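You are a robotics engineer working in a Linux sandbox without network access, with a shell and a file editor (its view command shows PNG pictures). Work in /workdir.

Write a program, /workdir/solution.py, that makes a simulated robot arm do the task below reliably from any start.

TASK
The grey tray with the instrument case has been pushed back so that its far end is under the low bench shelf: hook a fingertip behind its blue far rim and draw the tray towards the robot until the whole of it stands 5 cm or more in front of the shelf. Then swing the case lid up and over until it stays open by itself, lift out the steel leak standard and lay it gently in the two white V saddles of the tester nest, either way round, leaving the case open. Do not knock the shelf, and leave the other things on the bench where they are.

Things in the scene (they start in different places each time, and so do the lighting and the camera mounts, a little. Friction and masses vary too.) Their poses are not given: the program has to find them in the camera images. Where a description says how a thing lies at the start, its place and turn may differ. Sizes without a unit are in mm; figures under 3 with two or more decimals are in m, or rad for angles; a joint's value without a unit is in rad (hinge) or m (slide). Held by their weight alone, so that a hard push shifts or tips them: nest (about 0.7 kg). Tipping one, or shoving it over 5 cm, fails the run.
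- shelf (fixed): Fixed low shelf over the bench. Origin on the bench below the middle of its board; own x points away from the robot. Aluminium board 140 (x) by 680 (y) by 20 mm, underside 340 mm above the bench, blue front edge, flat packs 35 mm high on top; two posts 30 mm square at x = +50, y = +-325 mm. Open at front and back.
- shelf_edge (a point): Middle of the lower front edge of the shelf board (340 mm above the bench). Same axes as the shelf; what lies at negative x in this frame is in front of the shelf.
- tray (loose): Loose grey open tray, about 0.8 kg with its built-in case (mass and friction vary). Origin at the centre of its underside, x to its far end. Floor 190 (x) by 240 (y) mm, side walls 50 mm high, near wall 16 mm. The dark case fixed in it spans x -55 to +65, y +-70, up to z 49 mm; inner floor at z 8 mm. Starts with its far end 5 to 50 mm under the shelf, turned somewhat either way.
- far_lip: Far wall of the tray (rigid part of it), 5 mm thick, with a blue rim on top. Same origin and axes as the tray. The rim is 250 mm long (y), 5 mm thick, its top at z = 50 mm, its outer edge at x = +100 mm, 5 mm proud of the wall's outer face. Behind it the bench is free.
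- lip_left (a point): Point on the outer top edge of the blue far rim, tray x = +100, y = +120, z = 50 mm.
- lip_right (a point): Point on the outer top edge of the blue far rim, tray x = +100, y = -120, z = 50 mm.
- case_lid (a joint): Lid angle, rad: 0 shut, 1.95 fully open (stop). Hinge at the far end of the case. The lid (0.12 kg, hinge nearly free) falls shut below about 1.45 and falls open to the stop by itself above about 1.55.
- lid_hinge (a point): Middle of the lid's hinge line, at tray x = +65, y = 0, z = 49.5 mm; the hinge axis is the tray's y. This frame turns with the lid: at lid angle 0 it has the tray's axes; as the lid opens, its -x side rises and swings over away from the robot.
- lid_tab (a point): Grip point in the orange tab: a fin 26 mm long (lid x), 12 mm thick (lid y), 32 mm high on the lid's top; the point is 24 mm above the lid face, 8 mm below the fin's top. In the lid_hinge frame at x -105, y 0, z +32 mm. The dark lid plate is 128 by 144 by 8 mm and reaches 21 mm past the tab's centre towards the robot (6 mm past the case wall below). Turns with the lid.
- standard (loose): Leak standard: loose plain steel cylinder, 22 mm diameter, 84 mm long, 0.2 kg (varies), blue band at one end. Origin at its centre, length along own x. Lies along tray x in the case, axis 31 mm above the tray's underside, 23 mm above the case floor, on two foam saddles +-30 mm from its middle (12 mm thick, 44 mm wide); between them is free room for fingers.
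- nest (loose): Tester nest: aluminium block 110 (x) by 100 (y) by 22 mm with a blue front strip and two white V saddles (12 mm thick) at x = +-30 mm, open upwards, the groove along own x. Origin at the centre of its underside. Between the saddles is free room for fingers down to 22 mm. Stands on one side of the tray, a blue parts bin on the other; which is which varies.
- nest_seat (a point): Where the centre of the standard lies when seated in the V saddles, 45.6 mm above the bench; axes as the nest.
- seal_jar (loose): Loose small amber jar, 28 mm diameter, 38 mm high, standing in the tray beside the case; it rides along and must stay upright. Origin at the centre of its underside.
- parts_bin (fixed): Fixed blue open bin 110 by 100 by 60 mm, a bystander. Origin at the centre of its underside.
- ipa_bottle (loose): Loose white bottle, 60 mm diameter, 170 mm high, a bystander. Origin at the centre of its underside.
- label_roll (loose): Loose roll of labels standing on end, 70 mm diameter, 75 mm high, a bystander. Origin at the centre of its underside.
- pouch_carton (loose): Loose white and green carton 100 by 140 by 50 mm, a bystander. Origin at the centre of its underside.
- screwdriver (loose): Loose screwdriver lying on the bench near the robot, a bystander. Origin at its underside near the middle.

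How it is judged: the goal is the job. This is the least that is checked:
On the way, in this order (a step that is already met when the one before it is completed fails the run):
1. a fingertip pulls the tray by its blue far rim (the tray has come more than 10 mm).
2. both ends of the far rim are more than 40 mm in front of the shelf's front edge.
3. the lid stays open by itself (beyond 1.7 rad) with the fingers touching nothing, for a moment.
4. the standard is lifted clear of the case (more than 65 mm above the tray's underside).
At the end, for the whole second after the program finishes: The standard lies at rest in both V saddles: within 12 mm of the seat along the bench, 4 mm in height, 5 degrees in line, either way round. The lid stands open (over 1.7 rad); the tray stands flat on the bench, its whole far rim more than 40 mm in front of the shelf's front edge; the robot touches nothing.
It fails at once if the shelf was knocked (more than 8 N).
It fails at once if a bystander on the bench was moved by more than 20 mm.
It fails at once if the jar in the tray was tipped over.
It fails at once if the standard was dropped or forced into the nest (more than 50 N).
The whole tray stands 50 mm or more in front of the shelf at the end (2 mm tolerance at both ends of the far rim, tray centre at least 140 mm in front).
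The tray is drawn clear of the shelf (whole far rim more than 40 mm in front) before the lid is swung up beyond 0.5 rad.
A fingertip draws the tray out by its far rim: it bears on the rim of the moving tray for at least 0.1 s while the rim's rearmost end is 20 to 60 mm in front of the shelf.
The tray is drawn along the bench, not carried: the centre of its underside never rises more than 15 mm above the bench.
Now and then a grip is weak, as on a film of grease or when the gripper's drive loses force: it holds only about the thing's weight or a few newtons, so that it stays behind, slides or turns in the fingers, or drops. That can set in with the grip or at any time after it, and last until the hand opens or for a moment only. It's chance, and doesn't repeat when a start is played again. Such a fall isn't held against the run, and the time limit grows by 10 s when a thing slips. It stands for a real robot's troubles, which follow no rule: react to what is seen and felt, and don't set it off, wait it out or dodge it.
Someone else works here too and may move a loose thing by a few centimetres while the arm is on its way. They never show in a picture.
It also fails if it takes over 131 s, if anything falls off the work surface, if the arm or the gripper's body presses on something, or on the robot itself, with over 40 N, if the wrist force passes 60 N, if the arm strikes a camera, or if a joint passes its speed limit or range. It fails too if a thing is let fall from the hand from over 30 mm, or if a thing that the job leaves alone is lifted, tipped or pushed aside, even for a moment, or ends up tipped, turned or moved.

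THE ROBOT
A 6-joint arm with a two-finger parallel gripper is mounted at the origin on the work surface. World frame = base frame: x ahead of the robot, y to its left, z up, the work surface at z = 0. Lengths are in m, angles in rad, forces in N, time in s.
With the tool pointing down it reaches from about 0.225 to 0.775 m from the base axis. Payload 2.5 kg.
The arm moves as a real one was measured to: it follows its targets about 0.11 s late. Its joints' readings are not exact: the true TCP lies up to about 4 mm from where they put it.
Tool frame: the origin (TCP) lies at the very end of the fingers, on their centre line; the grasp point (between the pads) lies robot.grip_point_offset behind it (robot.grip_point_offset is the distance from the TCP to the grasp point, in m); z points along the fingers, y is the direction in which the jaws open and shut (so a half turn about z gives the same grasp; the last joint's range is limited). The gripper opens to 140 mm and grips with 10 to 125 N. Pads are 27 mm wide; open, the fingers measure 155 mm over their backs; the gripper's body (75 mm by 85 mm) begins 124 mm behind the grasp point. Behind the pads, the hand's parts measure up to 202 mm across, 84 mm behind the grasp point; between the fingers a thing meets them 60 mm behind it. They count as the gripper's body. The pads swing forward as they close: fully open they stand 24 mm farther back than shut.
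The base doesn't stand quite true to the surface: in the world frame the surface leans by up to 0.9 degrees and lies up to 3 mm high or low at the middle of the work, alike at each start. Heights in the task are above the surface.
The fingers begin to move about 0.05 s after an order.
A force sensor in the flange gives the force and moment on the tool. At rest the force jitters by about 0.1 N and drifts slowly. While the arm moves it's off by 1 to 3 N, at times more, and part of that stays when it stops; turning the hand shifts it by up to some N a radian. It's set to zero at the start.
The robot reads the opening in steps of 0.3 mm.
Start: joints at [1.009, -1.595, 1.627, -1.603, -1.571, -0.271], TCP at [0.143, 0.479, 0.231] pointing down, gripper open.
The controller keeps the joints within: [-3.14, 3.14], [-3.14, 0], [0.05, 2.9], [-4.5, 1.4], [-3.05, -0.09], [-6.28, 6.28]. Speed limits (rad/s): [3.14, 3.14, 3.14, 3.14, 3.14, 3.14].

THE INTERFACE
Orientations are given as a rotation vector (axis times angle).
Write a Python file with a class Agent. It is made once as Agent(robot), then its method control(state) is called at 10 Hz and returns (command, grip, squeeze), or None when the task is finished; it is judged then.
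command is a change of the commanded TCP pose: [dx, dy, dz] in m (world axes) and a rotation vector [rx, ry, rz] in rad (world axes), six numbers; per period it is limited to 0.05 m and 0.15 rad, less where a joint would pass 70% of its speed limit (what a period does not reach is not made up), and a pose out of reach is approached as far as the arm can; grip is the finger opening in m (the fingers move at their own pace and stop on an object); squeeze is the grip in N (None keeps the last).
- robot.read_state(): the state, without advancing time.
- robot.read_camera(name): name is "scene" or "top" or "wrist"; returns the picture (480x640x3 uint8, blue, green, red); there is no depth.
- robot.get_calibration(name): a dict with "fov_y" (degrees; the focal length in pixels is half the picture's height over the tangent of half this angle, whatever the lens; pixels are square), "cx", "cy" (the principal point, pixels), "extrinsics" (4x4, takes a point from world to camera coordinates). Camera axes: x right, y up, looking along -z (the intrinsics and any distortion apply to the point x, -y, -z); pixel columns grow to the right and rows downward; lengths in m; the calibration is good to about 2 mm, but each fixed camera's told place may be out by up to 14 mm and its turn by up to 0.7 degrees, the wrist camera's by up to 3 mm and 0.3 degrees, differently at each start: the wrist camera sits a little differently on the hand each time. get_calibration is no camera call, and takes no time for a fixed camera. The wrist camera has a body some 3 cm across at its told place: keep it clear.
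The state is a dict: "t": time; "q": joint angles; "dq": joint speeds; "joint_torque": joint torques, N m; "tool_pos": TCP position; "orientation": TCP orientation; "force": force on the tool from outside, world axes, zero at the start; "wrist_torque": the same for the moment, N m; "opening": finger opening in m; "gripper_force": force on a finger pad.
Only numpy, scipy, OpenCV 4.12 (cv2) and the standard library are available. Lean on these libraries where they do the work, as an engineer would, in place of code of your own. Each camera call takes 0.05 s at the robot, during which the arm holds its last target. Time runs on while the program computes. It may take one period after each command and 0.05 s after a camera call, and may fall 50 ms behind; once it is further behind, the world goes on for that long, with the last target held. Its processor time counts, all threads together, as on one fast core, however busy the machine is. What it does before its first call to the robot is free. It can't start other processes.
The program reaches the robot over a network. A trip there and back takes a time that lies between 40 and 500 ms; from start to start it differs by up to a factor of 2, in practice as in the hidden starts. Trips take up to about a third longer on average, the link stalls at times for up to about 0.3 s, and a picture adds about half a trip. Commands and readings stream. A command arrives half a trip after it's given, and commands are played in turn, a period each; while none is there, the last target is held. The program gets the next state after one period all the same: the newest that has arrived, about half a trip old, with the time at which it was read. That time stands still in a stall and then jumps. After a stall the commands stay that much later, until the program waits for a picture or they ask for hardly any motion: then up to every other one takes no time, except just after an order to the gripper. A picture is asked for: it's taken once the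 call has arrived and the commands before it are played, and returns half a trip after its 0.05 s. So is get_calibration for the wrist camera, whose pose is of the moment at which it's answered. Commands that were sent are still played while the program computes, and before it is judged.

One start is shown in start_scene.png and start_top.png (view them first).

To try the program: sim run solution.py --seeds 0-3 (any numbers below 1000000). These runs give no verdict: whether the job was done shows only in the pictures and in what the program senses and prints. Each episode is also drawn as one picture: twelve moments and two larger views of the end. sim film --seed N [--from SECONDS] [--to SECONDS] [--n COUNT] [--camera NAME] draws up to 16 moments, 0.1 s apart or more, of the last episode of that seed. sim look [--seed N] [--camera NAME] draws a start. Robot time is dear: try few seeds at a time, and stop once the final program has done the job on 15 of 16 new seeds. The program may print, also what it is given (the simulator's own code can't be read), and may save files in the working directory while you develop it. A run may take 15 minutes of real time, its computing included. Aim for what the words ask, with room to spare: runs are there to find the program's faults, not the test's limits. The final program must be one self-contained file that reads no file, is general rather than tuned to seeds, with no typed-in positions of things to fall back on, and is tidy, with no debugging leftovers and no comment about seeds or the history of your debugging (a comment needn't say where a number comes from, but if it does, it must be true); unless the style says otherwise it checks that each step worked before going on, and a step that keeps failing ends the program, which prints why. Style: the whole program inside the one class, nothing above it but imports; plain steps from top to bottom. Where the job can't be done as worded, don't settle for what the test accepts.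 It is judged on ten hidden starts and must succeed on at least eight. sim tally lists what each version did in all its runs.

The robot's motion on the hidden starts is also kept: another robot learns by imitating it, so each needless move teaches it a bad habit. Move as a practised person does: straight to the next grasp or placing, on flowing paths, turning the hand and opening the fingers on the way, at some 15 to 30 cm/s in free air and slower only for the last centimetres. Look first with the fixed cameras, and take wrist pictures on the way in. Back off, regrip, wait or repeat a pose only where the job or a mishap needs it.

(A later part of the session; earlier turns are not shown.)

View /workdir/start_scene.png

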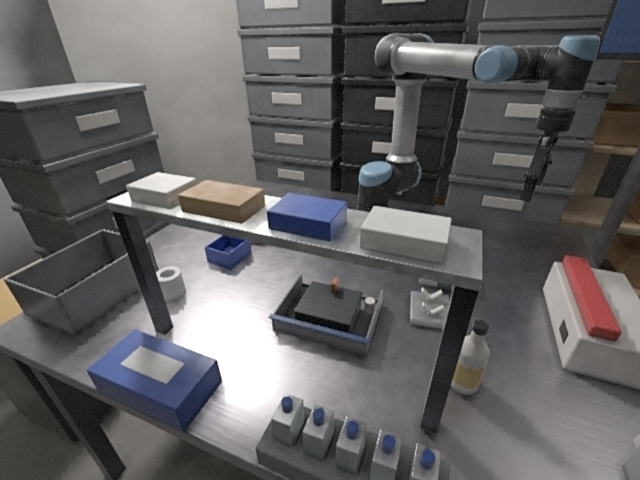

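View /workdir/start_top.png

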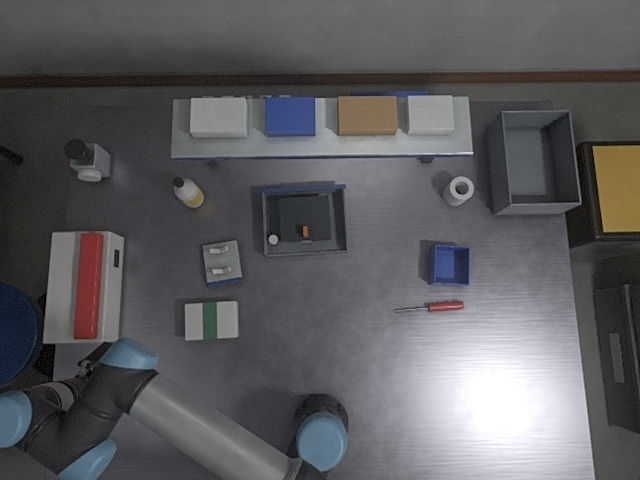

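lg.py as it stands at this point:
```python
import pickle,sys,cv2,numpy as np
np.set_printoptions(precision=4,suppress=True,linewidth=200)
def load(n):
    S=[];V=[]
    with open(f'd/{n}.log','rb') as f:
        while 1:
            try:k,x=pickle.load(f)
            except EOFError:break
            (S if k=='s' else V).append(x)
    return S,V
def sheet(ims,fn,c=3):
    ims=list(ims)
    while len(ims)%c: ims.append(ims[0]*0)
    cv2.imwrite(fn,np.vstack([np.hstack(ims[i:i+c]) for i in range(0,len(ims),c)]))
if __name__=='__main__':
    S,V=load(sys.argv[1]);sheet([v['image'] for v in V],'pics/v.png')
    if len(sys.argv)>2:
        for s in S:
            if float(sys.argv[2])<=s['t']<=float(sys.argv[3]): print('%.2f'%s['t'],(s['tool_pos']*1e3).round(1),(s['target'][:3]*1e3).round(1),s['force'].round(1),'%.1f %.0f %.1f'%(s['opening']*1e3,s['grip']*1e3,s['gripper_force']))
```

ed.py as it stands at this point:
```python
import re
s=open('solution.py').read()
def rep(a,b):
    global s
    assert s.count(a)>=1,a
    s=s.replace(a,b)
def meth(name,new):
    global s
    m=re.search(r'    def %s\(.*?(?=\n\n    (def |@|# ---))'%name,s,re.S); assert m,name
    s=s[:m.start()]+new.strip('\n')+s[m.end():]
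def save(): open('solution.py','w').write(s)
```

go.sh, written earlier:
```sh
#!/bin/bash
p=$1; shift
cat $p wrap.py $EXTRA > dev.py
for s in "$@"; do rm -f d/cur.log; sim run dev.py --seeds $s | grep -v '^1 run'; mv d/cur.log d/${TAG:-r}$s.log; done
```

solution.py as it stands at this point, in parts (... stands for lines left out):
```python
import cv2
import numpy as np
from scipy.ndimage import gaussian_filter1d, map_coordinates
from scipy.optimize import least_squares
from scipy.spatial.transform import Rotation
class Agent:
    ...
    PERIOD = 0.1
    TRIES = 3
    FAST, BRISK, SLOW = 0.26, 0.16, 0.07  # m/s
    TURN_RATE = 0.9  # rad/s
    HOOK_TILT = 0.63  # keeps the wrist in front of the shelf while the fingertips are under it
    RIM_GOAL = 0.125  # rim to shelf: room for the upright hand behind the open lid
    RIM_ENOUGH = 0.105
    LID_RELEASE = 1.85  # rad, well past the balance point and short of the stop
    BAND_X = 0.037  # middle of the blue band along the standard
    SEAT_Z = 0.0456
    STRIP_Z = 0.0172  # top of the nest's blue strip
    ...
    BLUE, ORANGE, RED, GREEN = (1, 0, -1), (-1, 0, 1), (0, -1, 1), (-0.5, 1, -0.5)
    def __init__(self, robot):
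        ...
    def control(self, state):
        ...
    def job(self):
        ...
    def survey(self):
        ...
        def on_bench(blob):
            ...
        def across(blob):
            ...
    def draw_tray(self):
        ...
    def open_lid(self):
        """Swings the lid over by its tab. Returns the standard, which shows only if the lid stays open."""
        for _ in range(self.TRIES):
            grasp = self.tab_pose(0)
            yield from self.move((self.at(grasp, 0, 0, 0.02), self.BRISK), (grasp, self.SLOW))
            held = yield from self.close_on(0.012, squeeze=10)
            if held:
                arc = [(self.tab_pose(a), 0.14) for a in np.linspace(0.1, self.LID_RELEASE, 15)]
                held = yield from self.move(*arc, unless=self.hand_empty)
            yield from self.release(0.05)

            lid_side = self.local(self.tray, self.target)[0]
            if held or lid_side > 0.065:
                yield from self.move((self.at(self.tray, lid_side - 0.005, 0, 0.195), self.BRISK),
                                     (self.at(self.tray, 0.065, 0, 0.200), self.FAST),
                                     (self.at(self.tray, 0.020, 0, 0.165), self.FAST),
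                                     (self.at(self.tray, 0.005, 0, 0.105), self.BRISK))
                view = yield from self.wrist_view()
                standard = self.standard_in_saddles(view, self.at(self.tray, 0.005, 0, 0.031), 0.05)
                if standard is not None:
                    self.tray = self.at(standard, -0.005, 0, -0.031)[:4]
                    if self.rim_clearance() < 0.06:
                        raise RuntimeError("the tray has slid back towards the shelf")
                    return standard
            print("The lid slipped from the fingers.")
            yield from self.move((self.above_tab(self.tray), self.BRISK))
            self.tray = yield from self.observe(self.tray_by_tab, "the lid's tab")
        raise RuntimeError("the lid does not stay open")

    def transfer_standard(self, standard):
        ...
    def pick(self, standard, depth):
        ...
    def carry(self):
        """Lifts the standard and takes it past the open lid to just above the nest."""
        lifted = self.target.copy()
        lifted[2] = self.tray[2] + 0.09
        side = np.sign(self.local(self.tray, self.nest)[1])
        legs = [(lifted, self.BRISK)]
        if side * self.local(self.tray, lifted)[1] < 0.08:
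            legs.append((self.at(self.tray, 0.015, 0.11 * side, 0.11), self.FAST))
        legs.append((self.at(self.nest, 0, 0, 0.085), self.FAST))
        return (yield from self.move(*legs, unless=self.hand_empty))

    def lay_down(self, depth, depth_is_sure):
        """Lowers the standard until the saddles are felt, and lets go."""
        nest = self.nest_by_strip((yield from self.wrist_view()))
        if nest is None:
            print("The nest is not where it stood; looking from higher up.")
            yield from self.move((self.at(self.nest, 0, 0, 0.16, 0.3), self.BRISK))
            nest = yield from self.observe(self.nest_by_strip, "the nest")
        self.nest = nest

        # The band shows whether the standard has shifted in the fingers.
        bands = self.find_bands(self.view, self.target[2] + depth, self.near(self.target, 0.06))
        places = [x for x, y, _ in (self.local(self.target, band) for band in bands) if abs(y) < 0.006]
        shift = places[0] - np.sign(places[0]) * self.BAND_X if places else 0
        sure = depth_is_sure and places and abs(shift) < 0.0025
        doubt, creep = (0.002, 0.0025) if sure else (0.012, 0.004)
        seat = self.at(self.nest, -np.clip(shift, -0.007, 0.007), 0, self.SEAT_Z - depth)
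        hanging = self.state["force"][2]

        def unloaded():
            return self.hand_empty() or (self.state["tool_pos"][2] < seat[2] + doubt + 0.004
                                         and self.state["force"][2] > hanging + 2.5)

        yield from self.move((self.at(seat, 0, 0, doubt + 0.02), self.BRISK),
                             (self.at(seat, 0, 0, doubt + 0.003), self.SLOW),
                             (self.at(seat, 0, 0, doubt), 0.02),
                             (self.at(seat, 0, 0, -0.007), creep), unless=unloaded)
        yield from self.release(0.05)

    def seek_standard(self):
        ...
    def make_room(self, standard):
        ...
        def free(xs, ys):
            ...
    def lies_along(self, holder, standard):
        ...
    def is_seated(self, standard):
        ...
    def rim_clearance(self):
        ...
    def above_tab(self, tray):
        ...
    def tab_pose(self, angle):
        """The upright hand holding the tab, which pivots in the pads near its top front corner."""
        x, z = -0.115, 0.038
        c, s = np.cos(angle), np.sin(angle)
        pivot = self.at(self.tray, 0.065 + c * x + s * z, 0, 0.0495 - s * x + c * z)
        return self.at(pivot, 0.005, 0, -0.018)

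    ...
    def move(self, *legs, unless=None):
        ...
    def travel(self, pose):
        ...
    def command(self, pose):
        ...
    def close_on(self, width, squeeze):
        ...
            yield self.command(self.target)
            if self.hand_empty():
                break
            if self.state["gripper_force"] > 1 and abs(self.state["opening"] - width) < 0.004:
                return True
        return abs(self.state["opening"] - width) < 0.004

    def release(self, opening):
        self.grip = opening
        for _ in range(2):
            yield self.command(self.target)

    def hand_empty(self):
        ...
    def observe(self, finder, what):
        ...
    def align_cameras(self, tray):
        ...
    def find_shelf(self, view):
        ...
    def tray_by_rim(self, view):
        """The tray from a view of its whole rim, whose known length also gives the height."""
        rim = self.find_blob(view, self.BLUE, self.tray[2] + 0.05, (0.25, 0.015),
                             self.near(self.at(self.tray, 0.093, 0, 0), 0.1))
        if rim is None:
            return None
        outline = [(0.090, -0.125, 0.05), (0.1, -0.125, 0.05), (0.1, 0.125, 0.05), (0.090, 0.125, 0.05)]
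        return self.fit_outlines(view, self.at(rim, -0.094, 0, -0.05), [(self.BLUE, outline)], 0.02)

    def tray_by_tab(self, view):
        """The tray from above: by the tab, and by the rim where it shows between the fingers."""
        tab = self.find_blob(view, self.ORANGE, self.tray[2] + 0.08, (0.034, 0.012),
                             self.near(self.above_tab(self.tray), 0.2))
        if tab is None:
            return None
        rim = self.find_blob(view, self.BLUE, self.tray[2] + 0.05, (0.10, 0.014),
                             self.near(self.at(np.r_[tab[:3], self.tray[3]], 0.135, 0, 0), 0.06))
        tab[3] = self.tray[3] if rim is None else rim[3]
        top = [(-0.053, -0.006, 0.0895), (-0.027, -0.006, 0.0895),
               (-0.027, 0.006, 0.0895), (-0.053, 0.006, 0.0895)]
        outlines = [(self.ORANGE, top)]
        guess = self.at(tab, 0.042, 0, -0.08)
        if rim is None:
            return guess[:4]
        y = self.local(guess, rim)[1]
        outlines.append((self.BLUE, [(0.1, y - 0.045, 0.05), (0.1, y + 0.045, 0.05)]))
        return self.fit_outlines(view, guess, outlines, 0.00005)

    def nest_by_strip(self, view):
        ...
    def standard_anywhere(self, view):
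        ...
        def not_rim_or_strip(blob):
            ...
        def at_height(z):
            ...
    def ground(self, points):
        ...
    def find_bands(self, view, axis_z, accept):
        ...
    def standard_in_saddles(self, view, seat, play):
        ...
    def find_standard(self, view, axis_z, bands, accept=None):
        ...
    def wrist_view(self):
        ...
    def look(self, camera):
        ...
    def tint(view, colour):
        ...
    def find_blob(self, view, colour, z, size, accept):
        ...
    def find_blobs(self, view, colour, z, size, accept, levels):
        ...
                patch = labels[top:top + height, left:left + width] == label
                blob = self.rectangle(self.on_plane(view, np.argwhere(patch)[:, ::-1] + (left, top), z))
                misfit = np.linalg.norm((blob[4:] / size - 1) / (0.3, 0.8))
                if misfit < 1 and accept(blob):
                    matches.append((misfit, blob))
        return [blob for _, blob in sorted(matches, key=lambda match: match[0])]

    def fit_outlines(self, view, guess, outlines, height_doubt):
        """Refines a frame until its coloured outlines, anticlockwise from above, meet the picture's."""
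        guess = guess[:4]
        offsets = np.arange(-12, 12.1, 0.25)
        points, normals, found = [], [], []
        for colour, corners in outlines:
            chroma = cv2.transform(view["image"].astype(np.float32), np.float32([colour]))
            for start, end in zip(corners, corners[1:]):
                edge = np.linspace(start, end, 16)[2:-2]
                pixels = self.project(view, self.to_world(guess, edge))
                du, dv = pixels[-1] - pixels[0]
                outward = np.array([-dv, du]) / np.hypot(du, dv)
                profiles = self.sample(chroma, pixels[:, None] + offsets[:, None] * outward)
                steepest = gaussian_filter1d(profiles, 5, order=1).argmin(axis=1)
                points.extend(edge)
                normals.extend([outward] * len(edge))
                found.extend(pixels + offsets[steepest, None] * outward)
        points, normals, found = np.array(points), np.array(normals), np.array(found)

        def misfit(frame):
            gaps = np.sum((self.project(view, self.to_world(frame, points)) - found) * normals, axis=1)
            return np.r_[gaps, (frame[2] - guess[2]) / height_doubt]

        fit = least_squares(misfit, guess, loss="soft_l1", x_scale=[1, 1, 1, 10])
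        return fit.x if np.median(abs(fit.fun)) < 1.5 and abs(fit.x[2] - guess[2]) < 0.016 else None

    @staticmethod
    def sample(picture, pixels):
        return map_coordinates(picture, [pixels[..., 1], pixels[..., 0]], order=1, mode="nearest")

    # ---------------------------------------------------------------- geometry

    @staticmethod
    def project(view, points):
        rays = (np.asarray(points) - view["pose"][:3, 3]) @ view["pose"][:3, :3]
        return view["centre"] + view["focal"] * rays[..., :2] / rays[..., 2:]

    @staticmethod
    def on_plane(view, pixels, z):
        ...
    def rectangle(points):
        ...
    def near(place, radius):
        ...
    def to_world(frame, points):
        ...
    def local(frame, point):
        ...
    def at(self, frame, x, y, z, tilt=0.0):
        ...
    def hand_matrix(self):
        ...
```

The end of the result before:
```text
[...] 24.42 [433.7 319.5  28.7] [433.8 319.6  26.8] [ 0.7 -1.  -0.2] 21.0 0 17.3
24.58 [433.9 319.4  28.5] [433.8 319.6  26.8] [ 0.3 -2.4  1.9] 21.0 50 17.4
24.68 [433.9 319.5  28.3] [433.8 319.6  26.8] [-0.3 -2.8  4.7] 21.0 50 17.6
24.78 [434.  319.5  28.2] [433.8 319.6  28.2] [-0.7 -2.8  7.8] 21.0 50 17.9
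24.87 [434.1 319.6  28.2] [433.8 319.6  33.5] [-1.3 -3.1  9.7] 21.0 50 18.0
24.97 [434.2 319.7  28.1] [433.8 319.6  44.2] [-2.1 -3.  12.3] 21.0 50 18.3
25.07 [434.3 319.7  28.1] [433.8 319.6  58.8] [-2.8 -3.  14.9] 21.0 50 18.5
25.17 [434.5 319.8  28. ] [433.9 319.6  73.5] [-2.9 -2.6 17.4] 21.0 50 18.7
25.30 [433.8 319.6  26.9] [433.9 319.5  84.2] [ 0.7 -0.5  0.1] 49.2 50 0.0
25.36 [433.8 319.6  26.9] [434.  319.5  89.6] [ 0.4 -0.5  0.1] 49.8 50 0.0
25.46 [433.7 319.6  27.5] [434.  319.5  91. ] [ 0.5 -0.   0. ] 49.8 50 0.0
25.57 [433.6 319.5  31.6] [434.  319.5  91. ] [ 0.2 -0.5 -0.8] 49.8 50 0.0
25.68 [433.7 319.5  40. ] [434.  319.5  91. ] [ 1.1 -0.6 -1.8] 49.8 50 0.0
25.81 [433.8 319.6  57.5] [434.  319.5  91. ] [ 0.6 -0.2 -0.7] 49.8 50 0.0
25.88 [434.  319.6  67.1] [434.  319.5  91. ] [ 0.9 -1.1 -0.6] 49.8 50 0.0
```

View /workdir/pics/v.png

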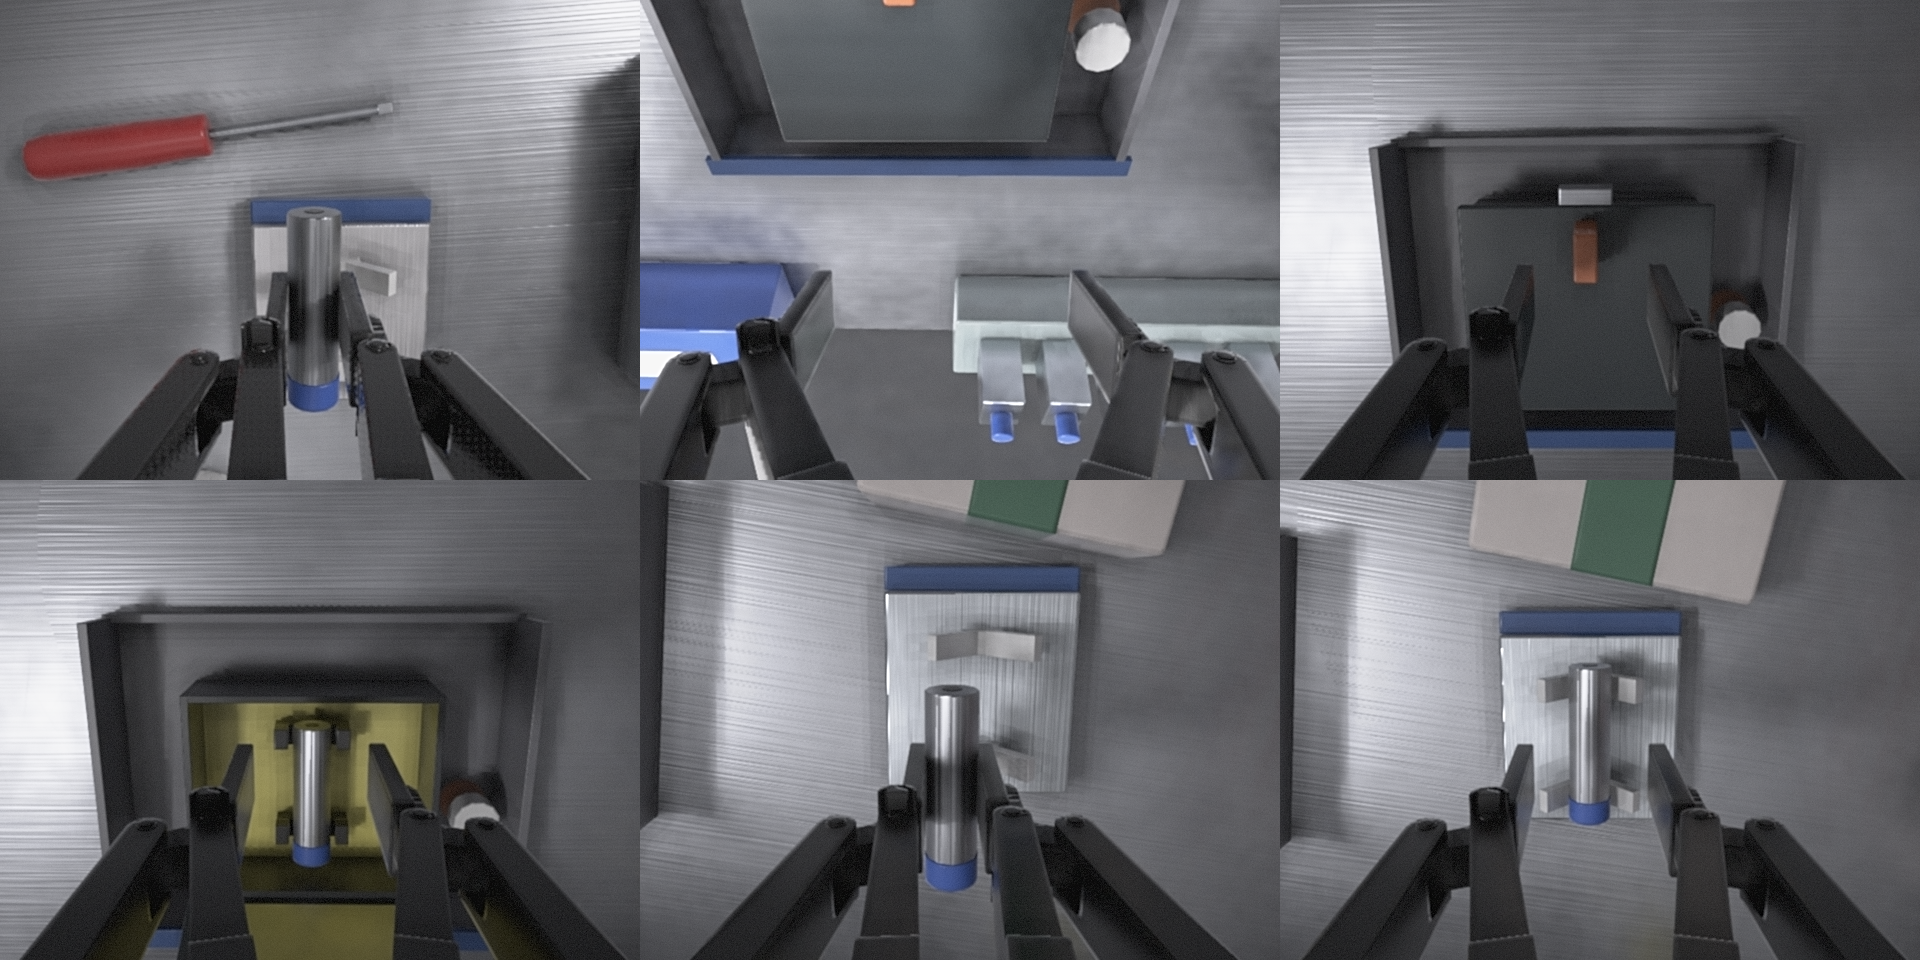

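```bash
cd /workdir; cat > x.tpl <<'E'
_B3=Agent
class Agent(_B3):
    def tab_pose(self, angle):
        x, z = -0.115, 0.037
        c, s = np.cos(angle), np.sin(angle)
        pivot = self.at(self.tray, 0.065 + c * x + s * z, 0, 0.0495 - s * x + c * z)
        return self.at(pivot, -0.002, 0, -0.009)
    def close_on(self,w,squeeze):
        self.squeeze=squeeze
        for g in GR:
            self.grip=g; yield self.command(self.target)
        for _ in range(6): yield self.command(self.target)
        return True
    def transfer_standard(self,s):
        print('tray',self.tray); yield from (); raise RuntimeError('x')
E
sed 's/GR/[.016,.016,.013,.011,.009,.005,0]/' x.tpl > x.py; TAG=x EXTRA=x.py ./go.sh solution.py 102; python3 lg.py x102 11.8 15.4
sed 's/GR/[.016,.016,.013,.012,.0115,.011]/' x.tpl > x.py; TAG=y EXTRA=x.py ./go.sh solution.py 102; python3 lg.py y102 11.8 15.4
```

```text
seed 102: ran (18.78 s, 0.06 s of it while the program computed)
  peaks (forces smoothed over 0.04 s; joint_speed as a share of its limit): {'wrist_N': 11.76, 'joint_speed': 0.59}; upsets: ['nest was moved 26 mm at 2.5 s']
  printed:
    shelf [ 0.6556  0.0421  0.35   -0.0015] tray [0.585  0.0387 0.     0.0119] nest [0.4719 0.3246 0.     0.1677] lane [-0.0559  0.0909]
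    4.8 tray_by_rim [ 0.5724  0.0201 -0.009   0.0077] prior [0.585  0.0387 0.     0.0119]
    10.2 tray_by_tab [ 0.4133  0.0197 -0.009  -0.0016] prior [ 0.4179  0.0219 -0.009  -0.0015]
    tray [ 0.4257  0.021  -0.009   0.0011]
    Stopped: x.
seed 102 drawn, picture: /workdir/pics/film_34_102.png
11.89 [361.3  19.8  68.5] [361.3  19.8  68.5] [ 0.2 -0.1  0.3] 16.6 0 0.0
12.04 [361.3  19.8  68.5] [361.3  19.8  68.5] [-0.1  0.2  0.9] 12.2 0 0.9
12.15 [361.3  19.8  68.5] [361.3  19.8  68.5] [-0.6  0.2  1.7] 11.5 0 9.8
12.24 [361.3  19.8  68.5] [361.3  19.8  68.5] [-0.4  0.3  1.6] 11.5 0 9.8
12.34 [361.3  19.8  68.5] [361.3  19.8  68.5] [-0.3 -0.1  1.8] 11.5 0 9.8
12.42 [361.3  19.8  68.5] [361.3  19.8  68.5] [-0.4  0.1  1.7] 11.5 0 9.8
12.51 [361.3  19.8  68.5] [361.7  19.8  69.6] [-0.4  0.1  1.6] 11.5 0 9.8
12.62 [361.3  19.8  68.5] [363.5  19.8  73.9] [-0.5  0.2  1.3] 11.5 0 9.8
12.72 [361.3  19.8  68.5] [367.5  19.8  82.3] [-0.4  0.2  1.9] 11.5 0 9.8
12.85 [361.3  19.8  68.5] [373.7  19.7  93.4] [-0.5  0.2  1.7] 11.5 0 9.8
12.94 [361.3  19.8  68.5] [381.6  19.7 104.9] [-0.5  0.3  1.5] 11.5 0 9.8
13.04 [361.3  19.8  68.5] [390.7  19.7 115.3] [-0.5  0.3  1.4] 11.5 0 9.8
13.11 [361.3  19.8  68.5] [401.   19.7 124.6] [-0.5 -0.2  0.9] 11.5 0 9.8
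13.21 [361.4  19.9  69.1] [412.3  19.7 132.7] [-0.2  0.4 -1. ] 11.5 0 9.7
13.34 [363.   19.9  73.4] [424.5  19.7 139.4] [-1.8 -0.1 -1.9] 11.5 0 9.7
13.44 [366.7  19.9  80.9] [437.3  19.6 144.6] [-0.9 -1.  -2.1] 11.5 0 9.7
13.47 [368.   19.9  83.4] [450.6  19.6 148.4] [-1.2 -0.1 -2.1] 11.5 0 9.7
13.57 [374.3  19.8  94.1] [464.3  19.6 150.5] [-2.6  0.1 -1.3] 11.5 0 9.7
13.73 [388.2  19.7 112.3] [478.2  19.6 151.1] [-2.2 -1.  -1. ] 11.5 0 9.7
13.84 [399.1  19.7 122.7] [492.   19.6 150.1] [-2.5 -1.2 -1.3] 11.5 0 9.7
13.94 [410.2  19.7 130.9] [505.6  19.5 147.5] [-1.1 -0.4  0.1] 11.5 0 9.7
14.04 [422.2  19.6 137.9] [518.8  19.5 143.4] [-1.1 -0.6 -0.9] 11.5 0 9.7
14.14 [434.9  19.6 143.4] [530.5  19.5 138.6] [-1.3  0.1  0.9] 11.5 0 9.7
14.14 [434.9  19.6 143.4] [538.6  19.5 134.6] [-1.3  0.1  0.9] 11.5 0 9.7
14.21 [443.7  19.6 146.3] [542.6  19.5 132.4] [-2.1 -0.5  1.1] 11.5 0 9.8
14.31 [457.2  19.5 149.5] [543.5  19.5 131.9] [-2.1 -0.5  3.6] 11.5 0 10.1
14.54 [490.   19.4 150.9] [543.5  19.5 131.9] [-0.9 -0.1 10. ] 11.5 50 11.4
14.64 [503.8  19.3 148.8] [543.5  19.5 131.9] [ 0.2  0.2 11.4] 11.5 50 11.8
14.74 [517.1  19.3 145.2] [543.4  19.5 133.2] [ 0.7 -0.4 12.7] 11.5 50 12.2
14.83 [528.   19.3 141. ] [542.9  19.5 138.5] [ 3.2 -0.  11.1] 11.5 50 12.5
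14.83 [528.   19.3 141. ] [541.9  19.5 149.1] [ 3.2 -0.  11.1] 11.5 50 12.5
14.91 [534.9  19.3 137.7] [539.4  19.5 163. ] [ 1.9 -1.   9.1] 11.5 50 12.6
15.09 [543.2  19.4 133.3] [532.2  19.5 175.7] [ 3.4 -0.   8.3] 11.5 50 12.8
15.25 [543.5  19.5 131.9] [517.8  19.5 183.9] [ 0.1 -0.3 -0. ] 44.4 50 0.1
15.35 [543.4  19.5 132. ] [497.2  19.5 185.8] [-0.  -0.4  0.2] 49.8 50 0.1
seed 102: ran (18.64 s, 0.05 s of it while the program computed)
  peaks (forces smoothed over 0.04 s; joint_speed as a share of its limit): {'wrist_N': 11.8, 'joint_speed': 0.59}; upsets: ['nest was moved 26 mm at 2.5 s']
  printed:
    shelf [ 0.6556  0.0421  0.35   -0.0015] tray [0.585  0.0387 0.     0.0119] nest [0.4719 0.3246 0.     0.1677] lane [-0.0559  0.0909]
    4.8 tray_by_rim [ 0.5723  0.0201 -0.009   0.0078] prior [0.585  0.0387 0.     0.0119]
    10.2 tray_by_tab [ 0.4132  0.0197 -0.0089 -0.0017] prior [ 0.4179  0.0219 -0.009  -0.0015]
    tray [ 0.4257  0.0212 -0.0089 -0.0028]
    Stopped: x.
seed 102 drawn, picture: /workdir/pics/film_35_102.png
11.89 [361.2  19.8  68.6] [361.2  19.8  68.6] [ 0.2 -0.1  0.3] 16.6 11 0.0
12.04 [361.2  19.8  68.5] [361.2  19.8  68.6] [0.1 0.2 0.5] 12.5 11 0.0
12.15 [361.2  19.8  68.6] [361.2  19.8  68.6] [-0.   0.1  0.7] 12.2 11 2.3
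12.24 [361.2  19.8  68.6] [361.2  19.8  68.6] [-0.2  0.1  1.1] 11.9 11 6.7
12.34 [361.2  19.8  68.6] [361.2  19.8  68.6] [-0.2 -0.4  1.6] 11.5 11 9.9
12.42 [361.2  19.8  68.6] [361.6  19.8  69.6] [-0.3 -0.2  1.6] 11.5 11 9.9
12.51 [361.2  19.8  68.6] [363.5  19.8  73.9] [-0.3 -0.2  1.4] 11.5 11 9.9
12.62 [361.2  19.8  68.6] [367.5  19.8  82.3] [-0.5 -0.1  1.2] 11.5 11 9.9
12.72 [361.2  19.8  68.6] [373.6  19.8  93.5] [-0.3 -0.2  1.8] 11.5 11 9.9
12.85 [361.2  19.8  68.6] [381.5  19.8 104.9] [-0.4 -0.   1.5] 11.5 11 9.9
12.94 [361.2  19.8  68.6] [390.6  19.8 115.4] [-0.4  0.1  1.4] 11.5 11 9.9
13.04 [361.2  19.9  68.7] [400.9  19.7 124.7] [ 0.2 -0.1 -1.1] 11.5 11 9.7
13.11 [361.3  19.9  69.1] [412.2  19.7 132.7] [-0.1 -0.5 -1.4] 11.5 11 9.7
13.21 [362.3  19.9  71.8] [424.4  19.7 139.4] [-1.6  0.3 -1.8] 11.5 11 9.7
13.34 [366.6  19.9  81. ] [437.2  19.7 144.7] [-1.7 -0.3 -1.8] 11.5 11 9.7
13.44 [372.5  19.9  91.4] [450.6  19.7 148.4] [-0.8 -1.2 -1.6] 11.5 11 9.7
13.47 [374.3  19.9  94.2] [464.3  19.6 150.6] [-1.1 -0.3 -1.9] 11.5 11 9.7
13.57 [382.2  19.8 105.3] [478.1  19.6 151.2] [-2.6 -0.1 -1. ] 11.5 11 9.7
13.73 [398.2  19.7 122. ] [492.   19.6 150.2] [-2.2 -1.  -0.8] 11.5 11 9.7
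13.84 [410.1  19.7 131. ] [505.6  19.6 147.6] [-2.5 -1.1 -1.1] 11.5 11 9.7
13.94 [422.1  19.7 137.9] [518.8  19.5 143.5] [-1.2 -0.2  0.5] 11.5 11 9.7
14.04 [434.8  19.7 143.5] [530.4  19.5 138.6] [-1.3 -0.5  0.1] 11.5 11 9.7
14.14 [448.1  19.6 147.6] [538.6  19.5 134.6] [-1.6  0.1  2.7] 11.5 11 9.9
14.14 [448.1  19.6 147.6] [542.5  19.5 132.5] [-1.6  0.1  2.7] 11.5 11 9.9
14.21 [457.2  19.6 149.5] [543.5  19.5 131.9] [-2.5 -0.5  3.9] 11.5 11 10.1
14.31 [471.2  19.5 151.2] [543.5  19.5 131.9] [-2.2 -0.6  8.1] 11.5 50 10.7
14.54 [503.7  19.4 148.8] [543.5  19.5 131.9] [ 0.4 -0.1 10.8] 11.5 50 11.8
14.64 [517.1  19.3 145.2] [543.3  19.5 133.2] [ 1.7  0.3 11.5] 11.5 50 12.2
14.74 [528.8  19.3 140.7] [542.9  19.5 138.5] [ 2.  -0.4 11.8] 11.5 50 12.5
14.83 [536.8  19.4 136.8] [541.9  19.5 149.2] [ 3.9 -0.1  9.8] 11.5 50 12.7
14.83 [536.8  19.4 136.8] [539.3  19.5 163.1] [ 3.9 -0.1  9.8] 11.5 50 12.7
14.91 [540.9  19.4 134.6] [532.1  19.5 175.8] [ 2.3 -1.   8.1] 11.5 50 12.7
15.09 [543.3  19.5 132.1] [517.7  19.5 183.9] [ 0.4 -0.  -0.4] 29.8 50 0.1
15.25 [543.4  19.5 132.1] [497.1  19.6 185.9] [-0.1 -0.5 -0.8] 49.8 50 0.1
15.35 [543.2  19.5 133.7] [474.4  19.6 180.8] [-0.2 -0.7 -0.2] 49.8 50 0.1
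```

```bash
cd /workdir; cat > e7.py <<'E'
from ed import *
rep('''            held = yield from self.close_on(0.012, squeeze=10)
''','''            held = yield from self.pinch(0.012)
''')
rep("self.move(*arc, unless=self.hand_empty)",'self.move(*arc, unless=lambda: self.state["gripper_force"] < 0.3)')
rep('''    def release(self, opening):''','''    def pinch(self, width):
        """Holds a thing with a few newtons, so that it can pivot in the pads. True if it is felt."""
        self.squeeze = 10
        for bite in (0.0003, 0.0006, 0.001):
            self.grip = width - bite
            for _ in range(12):
                yield self.command(self.target)
                if self.state["gripper_force"] > 3 and self.state["opening"] < width + 0.001:
                    return True
        return False

    def release(self, opening):''')
rep("self.at(pivot, 0.005, 0, -0.018)","self.at(pivot, 0.003, 0, -0.016)")
rep('''            held = yield from self.pinch(0.012)''','''            held = yield from self.pinch(0.012)  # a firm grip would shove the tray as the lid turns''')
rep('''        fit = least_squares(misfit, guess, loss="soft_l1", x_scale=[1, 1, 1, 10])
        return fit.x if np.median(abs(fit.fun)) < 1.5 and abs(fit.x[2] - guess[2]) < 0.016 else None''','''        fit = least_squares(misfit, guess, loss="soft_l1", x_scale=[1, 1, 1, 10])
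        print("FIT", np.percentile(abs(fit.fun),[50,75,90,100]).round(1), (abs(fit.fun)>2).sum(), end=" ")
        return fit.x if np.median(abs(fit.fun)) < 1.5 and abs(fit.x[2] - guess[2]) < 0.016 else None''')
save()
E
python3 e7.py; cat > g5.py <<'E'
from lg import *
from solution import *
A=Agent(None)
for n in 'o0 r2 i3 r5 r6 r7 r8 r9 r10 r11 r102 i4'.split():
    V=load(n)[1];print(n,end=' ')
    A.tray=A.at(V[1]['target'],-.06,0,-.145)[:4];t=A.tray_by_rim(V[1])
    A.tray=A.at(V[2]['target'],.04,0,-.13)[:4];A.tray_by_tab(V[2])
    for v in (V[-2:] if n!='i4' else V[5:7]):
        A.nest=np.r_[v['target'][:2],t[2],v['target'][3]];r=A.nest_by_strip(v);print(r[2:],end=' ')
    print()
E
python3 g5.py
```

```text
o0 FIT [0.1 0.1 0.2 0.4] 0 FIT [0.1 0.3 0.4 0.7] 0 FIT [ 0.5  1.4  4.1 12.7] 7 [-0.0041 -0.1679] FIT [0.  0.1 0.2 0.3] 0 [-0.0065 -0.0995] 
r2 FIT [0.1 0.2 0.2 0.3] 0 FIT [0.2 0.3 0.5 1.2] 0 FIT [0.2 0.3 0.3 0.6] 0 [-0.0027 -0.2241] FIT [0.1 0.2 0.2 0.4] 0 [-0.0026 -0.2255] 
i3 FIT [0.1 0.2 0.2 0.2] 0 FIT [0.1 0.2 0.3 0.4] 0 FIT [0.1 0.2 0.5 1. ] 0 [-0.0064 -0.1433] FIT [0.1 0.3 0.6 1.2] 0 [-0.0063 -0.1294] 
r5 FIT [0.1 0.2 0.4 0.8] 0 FIT [0.3 0.4 0.5 0.6] 0 FIT [0.1 0.2 0.2 0.3] 0 [-0.0097 -0.3118] FIT [0.1 0.1 0.2 0.2] 0 [-0.0098 -0.313 ] 
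r6 FIT [0.1 0.2 0.2 0.4] 0 FIT [0.1 0.3 0.3 0.3] 0 FIT [0.1 0.2 0.2 1. ] 0 [-0.0093 -0.0474] FIT [0.1 0.2 0.2 0.4] 0 [-0.0093 -0.0488] 
r7 FIT [ 0.6  6.9 10.1 23.6] 13 FIT [0.5 0.6 0.9 1.6] 0 FIT [0.1 0.2 0.2 0.7] 0 [-0.0094  0.3518] FIT [0.1 0.2 0.3 0.7] 0 [-0.0088  0.3576] 
r8 FIT [0.1 0.2 0.2 0.3] 0 FIT [0.1 0.2 0.3 0.5] 0 FIT [0.1 0.2 0.5 0.7] 0 [-0.0011  0.0977] FIT [0.1 0.2 0.3 0.5] 0 [-0.0011  0.0878] 
r9 FIT [0.1 0.2 0.2 0.3] 0 FIT [0.2 0.3 0.6 1. ] 0 FIT [0.1 0.2 0.3 0.4] 0 [-0.0005  0.1688] FIT [0.  0.1 0.2 0.3] 0 [-0.0004  0.1679] 
r10 FIT [0.  0.1 0.2 0.3] 0 FIT [0.2 0.3 0.5 1.1] 0 FIT [0.1 0.2 0.3 0.7] 0 [-0.0112  0.2829] FIT [0.1 0.2 0.2 0.3] 0 [-0.011   0.2766] 
r11 FIT [0.1 0.2 0.2 0.4] 0 FIT [0.2 0.4 0.7 1.2] 0 FIT [0.1 0.2 0.4 1.1] 0 [-0.0112  0.0299] FIT [0.1 0.2 0.5 1.1] 0 [-0.0112  0.0303] 
r102 FIT [0.1 0.1 0.2 0.5] 0 FIT [0.2 0.3 0.5 0.7] 0 FIT [0.1 0.2 0.3 0.5] 0 [-0.0038  0.1605] FIT [0.2 0.2 0.5 0.6] 0 [-0.0043  0.1528] 
i4 FIT [0.1 0.2 0.3 5.6] 2 FIT [0.2 0.2 0.5 0.7] 0 
Traceback (most recent call last):
  File "/workdir/g5.py", line 9, in <module>
    A.nest=np.r_[v['target'][:2],t[2],v['target'][3]];r=A.nest_by_strip(v);print(r[2:],end=' ')
                                                                                 ~^^^^
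TypeError: 'NoneType' object is not subscriptable
```

```bash
cd /workdir; python3 -c "
from lg import *
from solution import *
v=load('r7')[1]
f=lambda v:cv2.applyColorMap(np.clip(Agent.tint(v,Agent.BLUE)*700,0,255).astype(np.uint8),cv2.COLORMAP_JET)
sheet([v[1]['image'],f(v[1]),v[2]['image'],f(v[2])],'pics/v.png',2)"
```

View /workdir/pics/v.png

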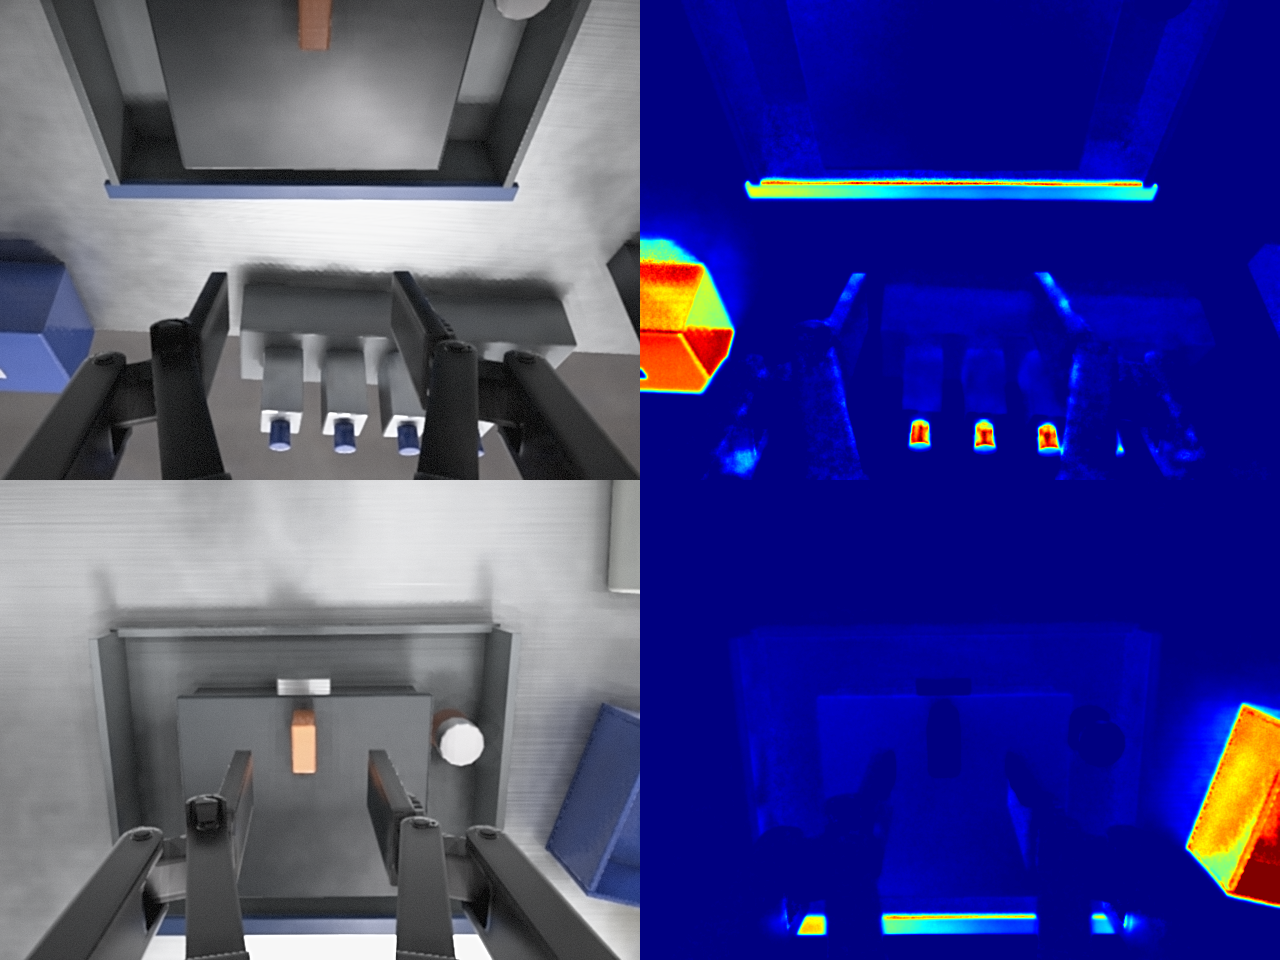

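```bash
cd /workdir; cat > e8.py <<'E'
from ed import *
meth('fit_outlines','''
    def fit_outlines(self, view, guess, outlines, height_doubt):
        """Refines a frame until its coloured outlines meet the picture's. None if they do not."""
        def misfit(frame, points, normals, found):
            gaps = np.sum((self.project(view, self.to_world(frame, points)) - found) * normals, axis=1)
            return np.r_[gaps, (frame[2] - guess[2]) / height_doubt]

        frame = guess[:4]
        for reach in (18, 18, 6):
            fit = least_squares(misfit, frame, loss="soft_l1", f_scale=0.5, x_scale=[1, 1, 1, 10],
                                args=self.trace_outlines(view, frame, outlines, reach))
            frame = fit.x
        print("FIT", np.percentile(abs(fit.fun),[50,80,100]).round(1), end=" ")
        return frame if np.percentile(abs(fit.fun), 80) < 2 and abs(frame[2] - guess[2]) < 0.018 else None

    def trace_outlines(self, view, frame, outlines, reach):
        """Points on outlines (anticlockwise from above), their normals and where the colour ends."""
        offsets = np.arange(-reach, reach, 0.25)
        points, normals, found = [], [], []
        for colour, corners in outlines:
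            chroma = cv2.transform(view["image"].astype(np.float32), np.float32([colour]))
            for start, end in zip(corners, corners[1:]):
                edge = np.linspace(start, end, 16)[2:-2]
                pixels = self.project(view, self.to_world(frame, edge))
                du, dv = pixels[-1] - pixels[0]
                outward = np.array([-dv, du]) / np.hypot(du, dv)
                profiles = self.sample(chroma, pixels[:, None] + offsets[:, None] * outward)
                steepest = gaussian_filter1d(profiles, 5, order=1).argmin(axis=1)
                points.extend(edge)
                normals.extend([outward] * len(edge))
                found.extend(pixels + offsets[steepest, None] * outward)
        return np.array(points), np.array(normals), np.array(found)
''')
rep('''        if nest is None:
            print("The nest is not where it stood; looking from higher up.")
            yield from self.move((self.at(self.nest, 0, 0, 0.16, 0.3), self.BRISK))
''','''        if nest is None or self.local(self.target, nest)[0] > 0.025:
            print("The nest has been moved and the standard hides its strip; looking again.")
            lookout = self.at(self.nest, 0, 0, 0.15, 0.3) if nest is None else self.at(nest, -0.01, 0, 0.08)
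            yield from self.move((lookout, self.BRISK))
''')
rep("self.at(self.nest, 0, 0, 0.085)","self.at(self.nest, 0, 0, 0.095)")
save()
E
python3 e8.py; sed -i 's/print(r\[2:\]/print(r if r is None else r[2:]/; s/t=A.tray_by_rim(V\[1\])/&;print(t[2:],end="")/' g5.py; python3 g5.py; sed -i '/print("FIT"/d' solution.py
sed -i 's/-.06,0/-.075,0/' off.py; TAG=p EXTRA=off.py ./go.sh solution.py 0; ./go.sh solution.py 101 102;  python3 lg.py r102 11.5 15.2
```

```text
o0 FIT [0.  0.2 0.3] [-0.0035  0.0473]FIT [0.2 0.3 0.7] FIT [0.3 0.6 5. ] [-0.0062 -0.1183] FIT [0.  0.2 0.3] [-0.0067 -0.0985] 
r2 FIT [0.  0.3 0.5] [-0.0059 -0.1196]FIT [0.2 0.2 1. ] FIT [0.  0.3 0.5] [-0.0028 -0.2223] FIT [0.2 0.3 0.6] [-0.0026 -0.2253] 
i3 FIT [0.  0.2 0.3] [-0.0051 -0.0901]FIT [0.  0.3 0.3] FIT [0.  0.3 1. ] [-0.0064 -0.1428] FIT [0.  0.3 1.3] [-0.0063 -0.129 ] 
r5 FIT [0.1 0.2 0.4] [-0.0071 -0.1203]FIT [0.3 0.3 0.5] FIT [0.  0.2 0.3] [-0.0099 -0.3114] FIT [0.  0.1 0.3] [-0.0098 -0.3128] 
r6 FIT [0.  0.  0.5] [-0.0038 -0.0455]FIT [0.1 0.2 0.3] FIT [0.  0.2 1.5] [-0.0092 -0.0478] FIT [0.  0.2 0.3] [-0.0094 -0.0497] 
r7 FIT [0.2 0.9 5.9] [0.0147 0.0719]FIT [0.5 0.7 1.7] FIT [0.  0.2 1.2] None FIT [0.  0.2 1.2] None 
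r8 FIT [0.  0.2 0.3] [-0.0048 -0.045 ]FIT [0.  0.2 0.5] FIT [0.  0.3 0.8] [-0.0011  0.0963] FIT [0.  0.2 0.5] [-0.001   0.0866] 
r9 FIT [0.  0.2 0.3] [-0.005   0.0902]FIT [0.2 0.2 1. ] FIT [0.  0.2 0.5] [-0.0005  0.1696] FIT [0.  0.2 0.3] [-0.0004  0.1676] 
r10 FIT [0.  0.2 0.4] [-0.007   0.0715]FIT [0.1 0.4 1.1] FIT [0.  0.3 1. ] [-0.0112  0.282 ] FIT [0.  0.2 0.3] [-0.0111  0.2772] 
r11 FIT [0.1 0.2 0.4] [-0.0043 -0.0986]FIT [0.2 0.5 1. ] FIT [0.  0.2 1. ] [-0.0112  0.0298] FIT [0.  0.2 1. ] [-0.0113  0.0298] 
r102 FIT [0.  0.2 0.5] [-0.0091  0.0078]FIT [0.2 0.3 0.8] FIT [0.  0.2 0.3] [-0.0037  0.1598] FIT [0.2 0.3 0.7] [-0.0044  0.1532] 
i4 FIT [0.1 0.2 0.5] [-0.009  -0.0828]FIT [0.2 0.3 1. ] None FIT [0.  0.3 0.5] [-0.0027  0.081 ] 
seed 0: ran (34.27 s, 0.13 s of it while the program computed)
  peaks (forces smoothed over 0.04 s; joint_speed as a share of its limit): {'wrist_N': 4.05, 'joint_speed': 0.57}
  printed:
    shelf [ 0.6308  0.0208  0.35   -0.0121] tray [0.5618 0.0603 0.     0.0435] nest [ 0.4566 -0.2708  0.     -0.064 ] lane [-0.0458  0.0332]
    4.4 tray_by_rim [ 0.5547  0.0572 -0.0035  0.0471] prior [0.5368 0.0853 0.     0.0435]
    10.0 tray_by_tab [ 0.4081  0.0177 -0.0035 -0.0022] prior [ 0.4062  0.0152 -0.0035 -0.0121]
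    seated? [-0.0032  0.3118  0.031 ] 0.054 nest [ 0.3994 -0.2888 -0.0035 -0.064 ]
    The standard slipped; taking it up again.
    The nest has been moved and the standard hides its strip; looking again.
    27.7 nest_by_strip [ 0.4543 -0.2727 -0.0058 -0.0527] prior [ 0.3994 -0.2888 -0.0035 -0.064 ]
    nest [ 0.4543 -0.2727 -0.0058 -0.0527] moved [ 0.0549  0.0162 -0.0023  0.0113]
    seated? [-0.0037  0.0003  0.0456] -0.009 nest [ 0.4533 -0.2723 -0.0068 -0.0497]
    Done: the tray stands 119 mm in front of the shelf, and the standard lies 3.7 mm from the middle of its seat.
seed 0 drawn, picture: /workdir/pics/film_36_0.png
seed 101: ran (27.54 s, 0.05 s of it while the program computed)
  peaks (forces smoothed over 0.04 s; joint_speed as a share of its limit): {'wrist_N': 17.6, 'joint_speed': 0.58}
  printed:
    shelf [ 0.6357  0.0126  0.35   -0.0023] tray [ 0.5602  0.0463  0.     -0.0372] nest [ 0.4124  0.2665 -0.     -0.1056] lane [-0.0757  0.0415]
    5.0 tray_by_rim [ 0.5626  0.048  -0.004  -0.0377] prior [ 0.5602  0.0463  0.     -0.0372]
    10.5 tray_by_tab [ 0.4115  0.0431 -0.004   0.0047] prior [ 0.4107  0.0442 -0.004  -0.0023]
    nest [ 0.4142  0.2699 -0.0006 -0.1037] moved [-0.0006  0.0007  0.0033  0.0019]
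    seated? [-0.0003 -0.0001  0.0456] 0.009 nest [ 0.4145  0.2694 -0.0007 -0.115 ]
    Done: the tray stands 118 mm in front of the shelf, and the standard lies 0.3 mm from the middle of its seat.
seed 101 drawn, picture: /workdir/pics/film_37_101.png
seed 102: ran (28.37 s, 0.07 s of it while the program computed)
  peaks (forces smoothed over 0.04 s; joint_speed as a share of its limit): {'wrist_N': 16.71, 'joint_speed': 0.59}; upsets: ['nest was moved 26 mm at 2.5 s']
  printed:
    shelf [ 0.6556  0.0421  0.35   -0.0015] tray [0.585  0.0387 0.     0.0119] nest [0.4719 0.3246 0.     0.1677] lane [-0.0559  0.0909]
    4.8 tray_by_rim [ 0.5725  0.0199 -0.0091  0.0087] prior [0.585  0.0387 0.     0.0119]
    10.2 tray_by_tab [ 0.4133  0.0197 -0.0091 -0.0009] prior [ 0.418   0.0218 -0.0091 -0.0015]
    nest [ 0.4336  0.3195 -0.0035  0.1598] moved [-0.0259  0.0121  0.0055 -0.0079]
    seated? [-0.0018 -0.0007  0.0456] -0.001 nest [ 0.4349  0.32   -0.0045  0.1569]
    Done: the tray stands 120 mm in front of the shelf, and the standard lies 1.9 mm from the middle of its seat.
seed 102 drawn, picture: /workdir/pics/film_38_102.png
11.55 [366.3  19.7  65.2] [366.3  19.7  62.4] [ 1.  -0.1 -0.8] 49.8 12 0.0
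11.64 [366.3  19.7  63.4] [366.3  19.7  62.4] [0.3 0.5 0.2] 49.8 12 0.0
11.72 [366.3  19.7  62.7] [366.3  19.7  62.4] [ 0.1 -0.2  0.1] 49.8 12 0.0
11.73 [366.3  19.7  62.6] [366.3  19.7  62.4] [0.3 0.5 0.5] 49.8 12 0.0
11.89 [366.3  19.7  62.4] [366.3  19.7  62.4] [ 0.2 -0.1  0.4] 13.6 12 0.0
12.04 [366.3  19.7  62.4] [366.8  19.7  63.5] [-0.4  0.3  1.6] 11.9 12 6.4
12.15 [366.3  19.7  62.4] [368.6  19.7  67.8] [-0.3  0.1  1.4] 11.9 12 6.4
12.24 [366.3  19.7  62.4] [372.7  19.7  76.1] [-0.1  0.3  1.3] 11.9 12 6.4
12.34 [366.3  19.7  62.4] [379.   19.7  87.3] [ 0.  -0.1  1.5] 11.9 12 6.4
12.42 [366.3  19.7  62.4] [386.9  19.7  98.6] [-0.1  0.1  1.5] 11.9 12 6.4
12.51 [366.3  19.8  62.5] [396.1  19.7 109. ] [ 0.4 -0.1 -0.7] 11.9 12 6.3
12.62 [366.6  19.8  63.5] [406.5  19.7 118.3] [-1.   0.1 -2.3] 11.9 12 6.2
12.72 [367.8  19.8  66.3] [417.8  19.6 126.2] [-1.1 -0.3 -0.9] 11.9 12 6.0
12.85 [371.1  19.8  73.5] [430.   19.6 132.9] [-2.4 -0.8 -2. ] 11.9 12 5.9
12.94 [376.   19.8  82.2] [442.9  19.6 138. ] [0.1 0.4 0.3] 11.9 12 5.9
13.04 [379.2  19.7  87.6] [456.3  19.6 141.7] [-1.9 -1.2 -3.6] 11.9 12 6.0
13.11 [383.   19.7  93.2] [470.   19.6 143.8] [-1.6 -0.8 -2. ] 11.9 12 5.9
13.21 [391.3  19.7 103.5] [483.8  19.6 144.4] [-1.5  0.6 -0.7] 11.9 12 6.0
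13.34 [404.6  19.6 116.3] [497.6  19.6 143.3] [-1.5 -0.9 -0.6] 11.9 12 6.0
13.44 [415.7  19.6 124.5] [511.3  19.6 140.6] [-0.8 -1.6 -0.5] 11.9 12 5.9
13.47 [418.7  19.6 126.4] [524.5  19.6 136.5] [-1.2 -0.6 -0.9] 11.9 12 5.9
13.57 [430.9  19.6 132.9] [536.2  19.5 131.5] [-2.8 -0.1  0.3] 11.9 12 5.8
13.73 [452.6  19.6 140.6] [544.5  19.5 127.3] [-2.7 -0.8  2.3] 11.9 12 5.9
13.84 [467.5  19.5 143.5] [548.6  19.5 125.1] [-2.9 -1.4  3.7] 11.9 12 6.2
13.94 [481.4  19.4 144.4] [549.6  19.5 124.5] [-0.9 -1.1  5.2] 11.9 12 6.5
14.04 [495.3  19.3 143.7] [549.6  19.5 124.5] [-0.2 -1.7  3.8] 11.9 50 6.6
14.14 [509.   19.3 141.3] [549.6  19.5 124.5] [ 0.3 -1.3  4.7] 11.9 50 6.8
14.14 [509.   19.3 141.3] [549.4  19.5 125.8] [ 0.3 -1.3  4.7] 11.9 50 6.8
14.21 [517.9  19.3 138.9] [549.   19.5 131.1] [ 0.  -1.9  3.8] 11.9 50 6.9
14.31 [530.2  19.3 134.4] [548.1  19.5 141.8] [ 1.  -2.   2.6] 11.9 50 6.9
14.54 [547.1  19.3 125.7] [546.7  19.5 156.2] [ 0.4 -1.3  0.4] 11.9 50 6.7
14.64 [549.   19.5 124.7] [542.4  19.5 170.5] [ 0.6 -0.1 -0.2] 18.0 50 0.0
14.74 [549.5  19.5 124.5] [531.7  19.5 181.1] [ 0.4 -0.3  0.5] 42.7 50 0.1
14.83 [549.5  19.5 124.6] [513.3  19.6 186.3] [ 0.8 -0.1 -0.2] 49.8 50 0.1
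14.83 [549.5  19.5 124.6] [490.4  19.6 185.1] [ 0.8 -0.1 -0.2] 49.8 50 0.1
14.91 [549.4  19.5 125.3] [467.9  19.6 177.5] [ 0.1 -0.6 -1.2] 49.8 50 0.1
15.09 [548.6  19.5 135. ] [449.4  19.6 165. ] [ 1.3  0.7 -1.2] 49.8 50 0.1
```

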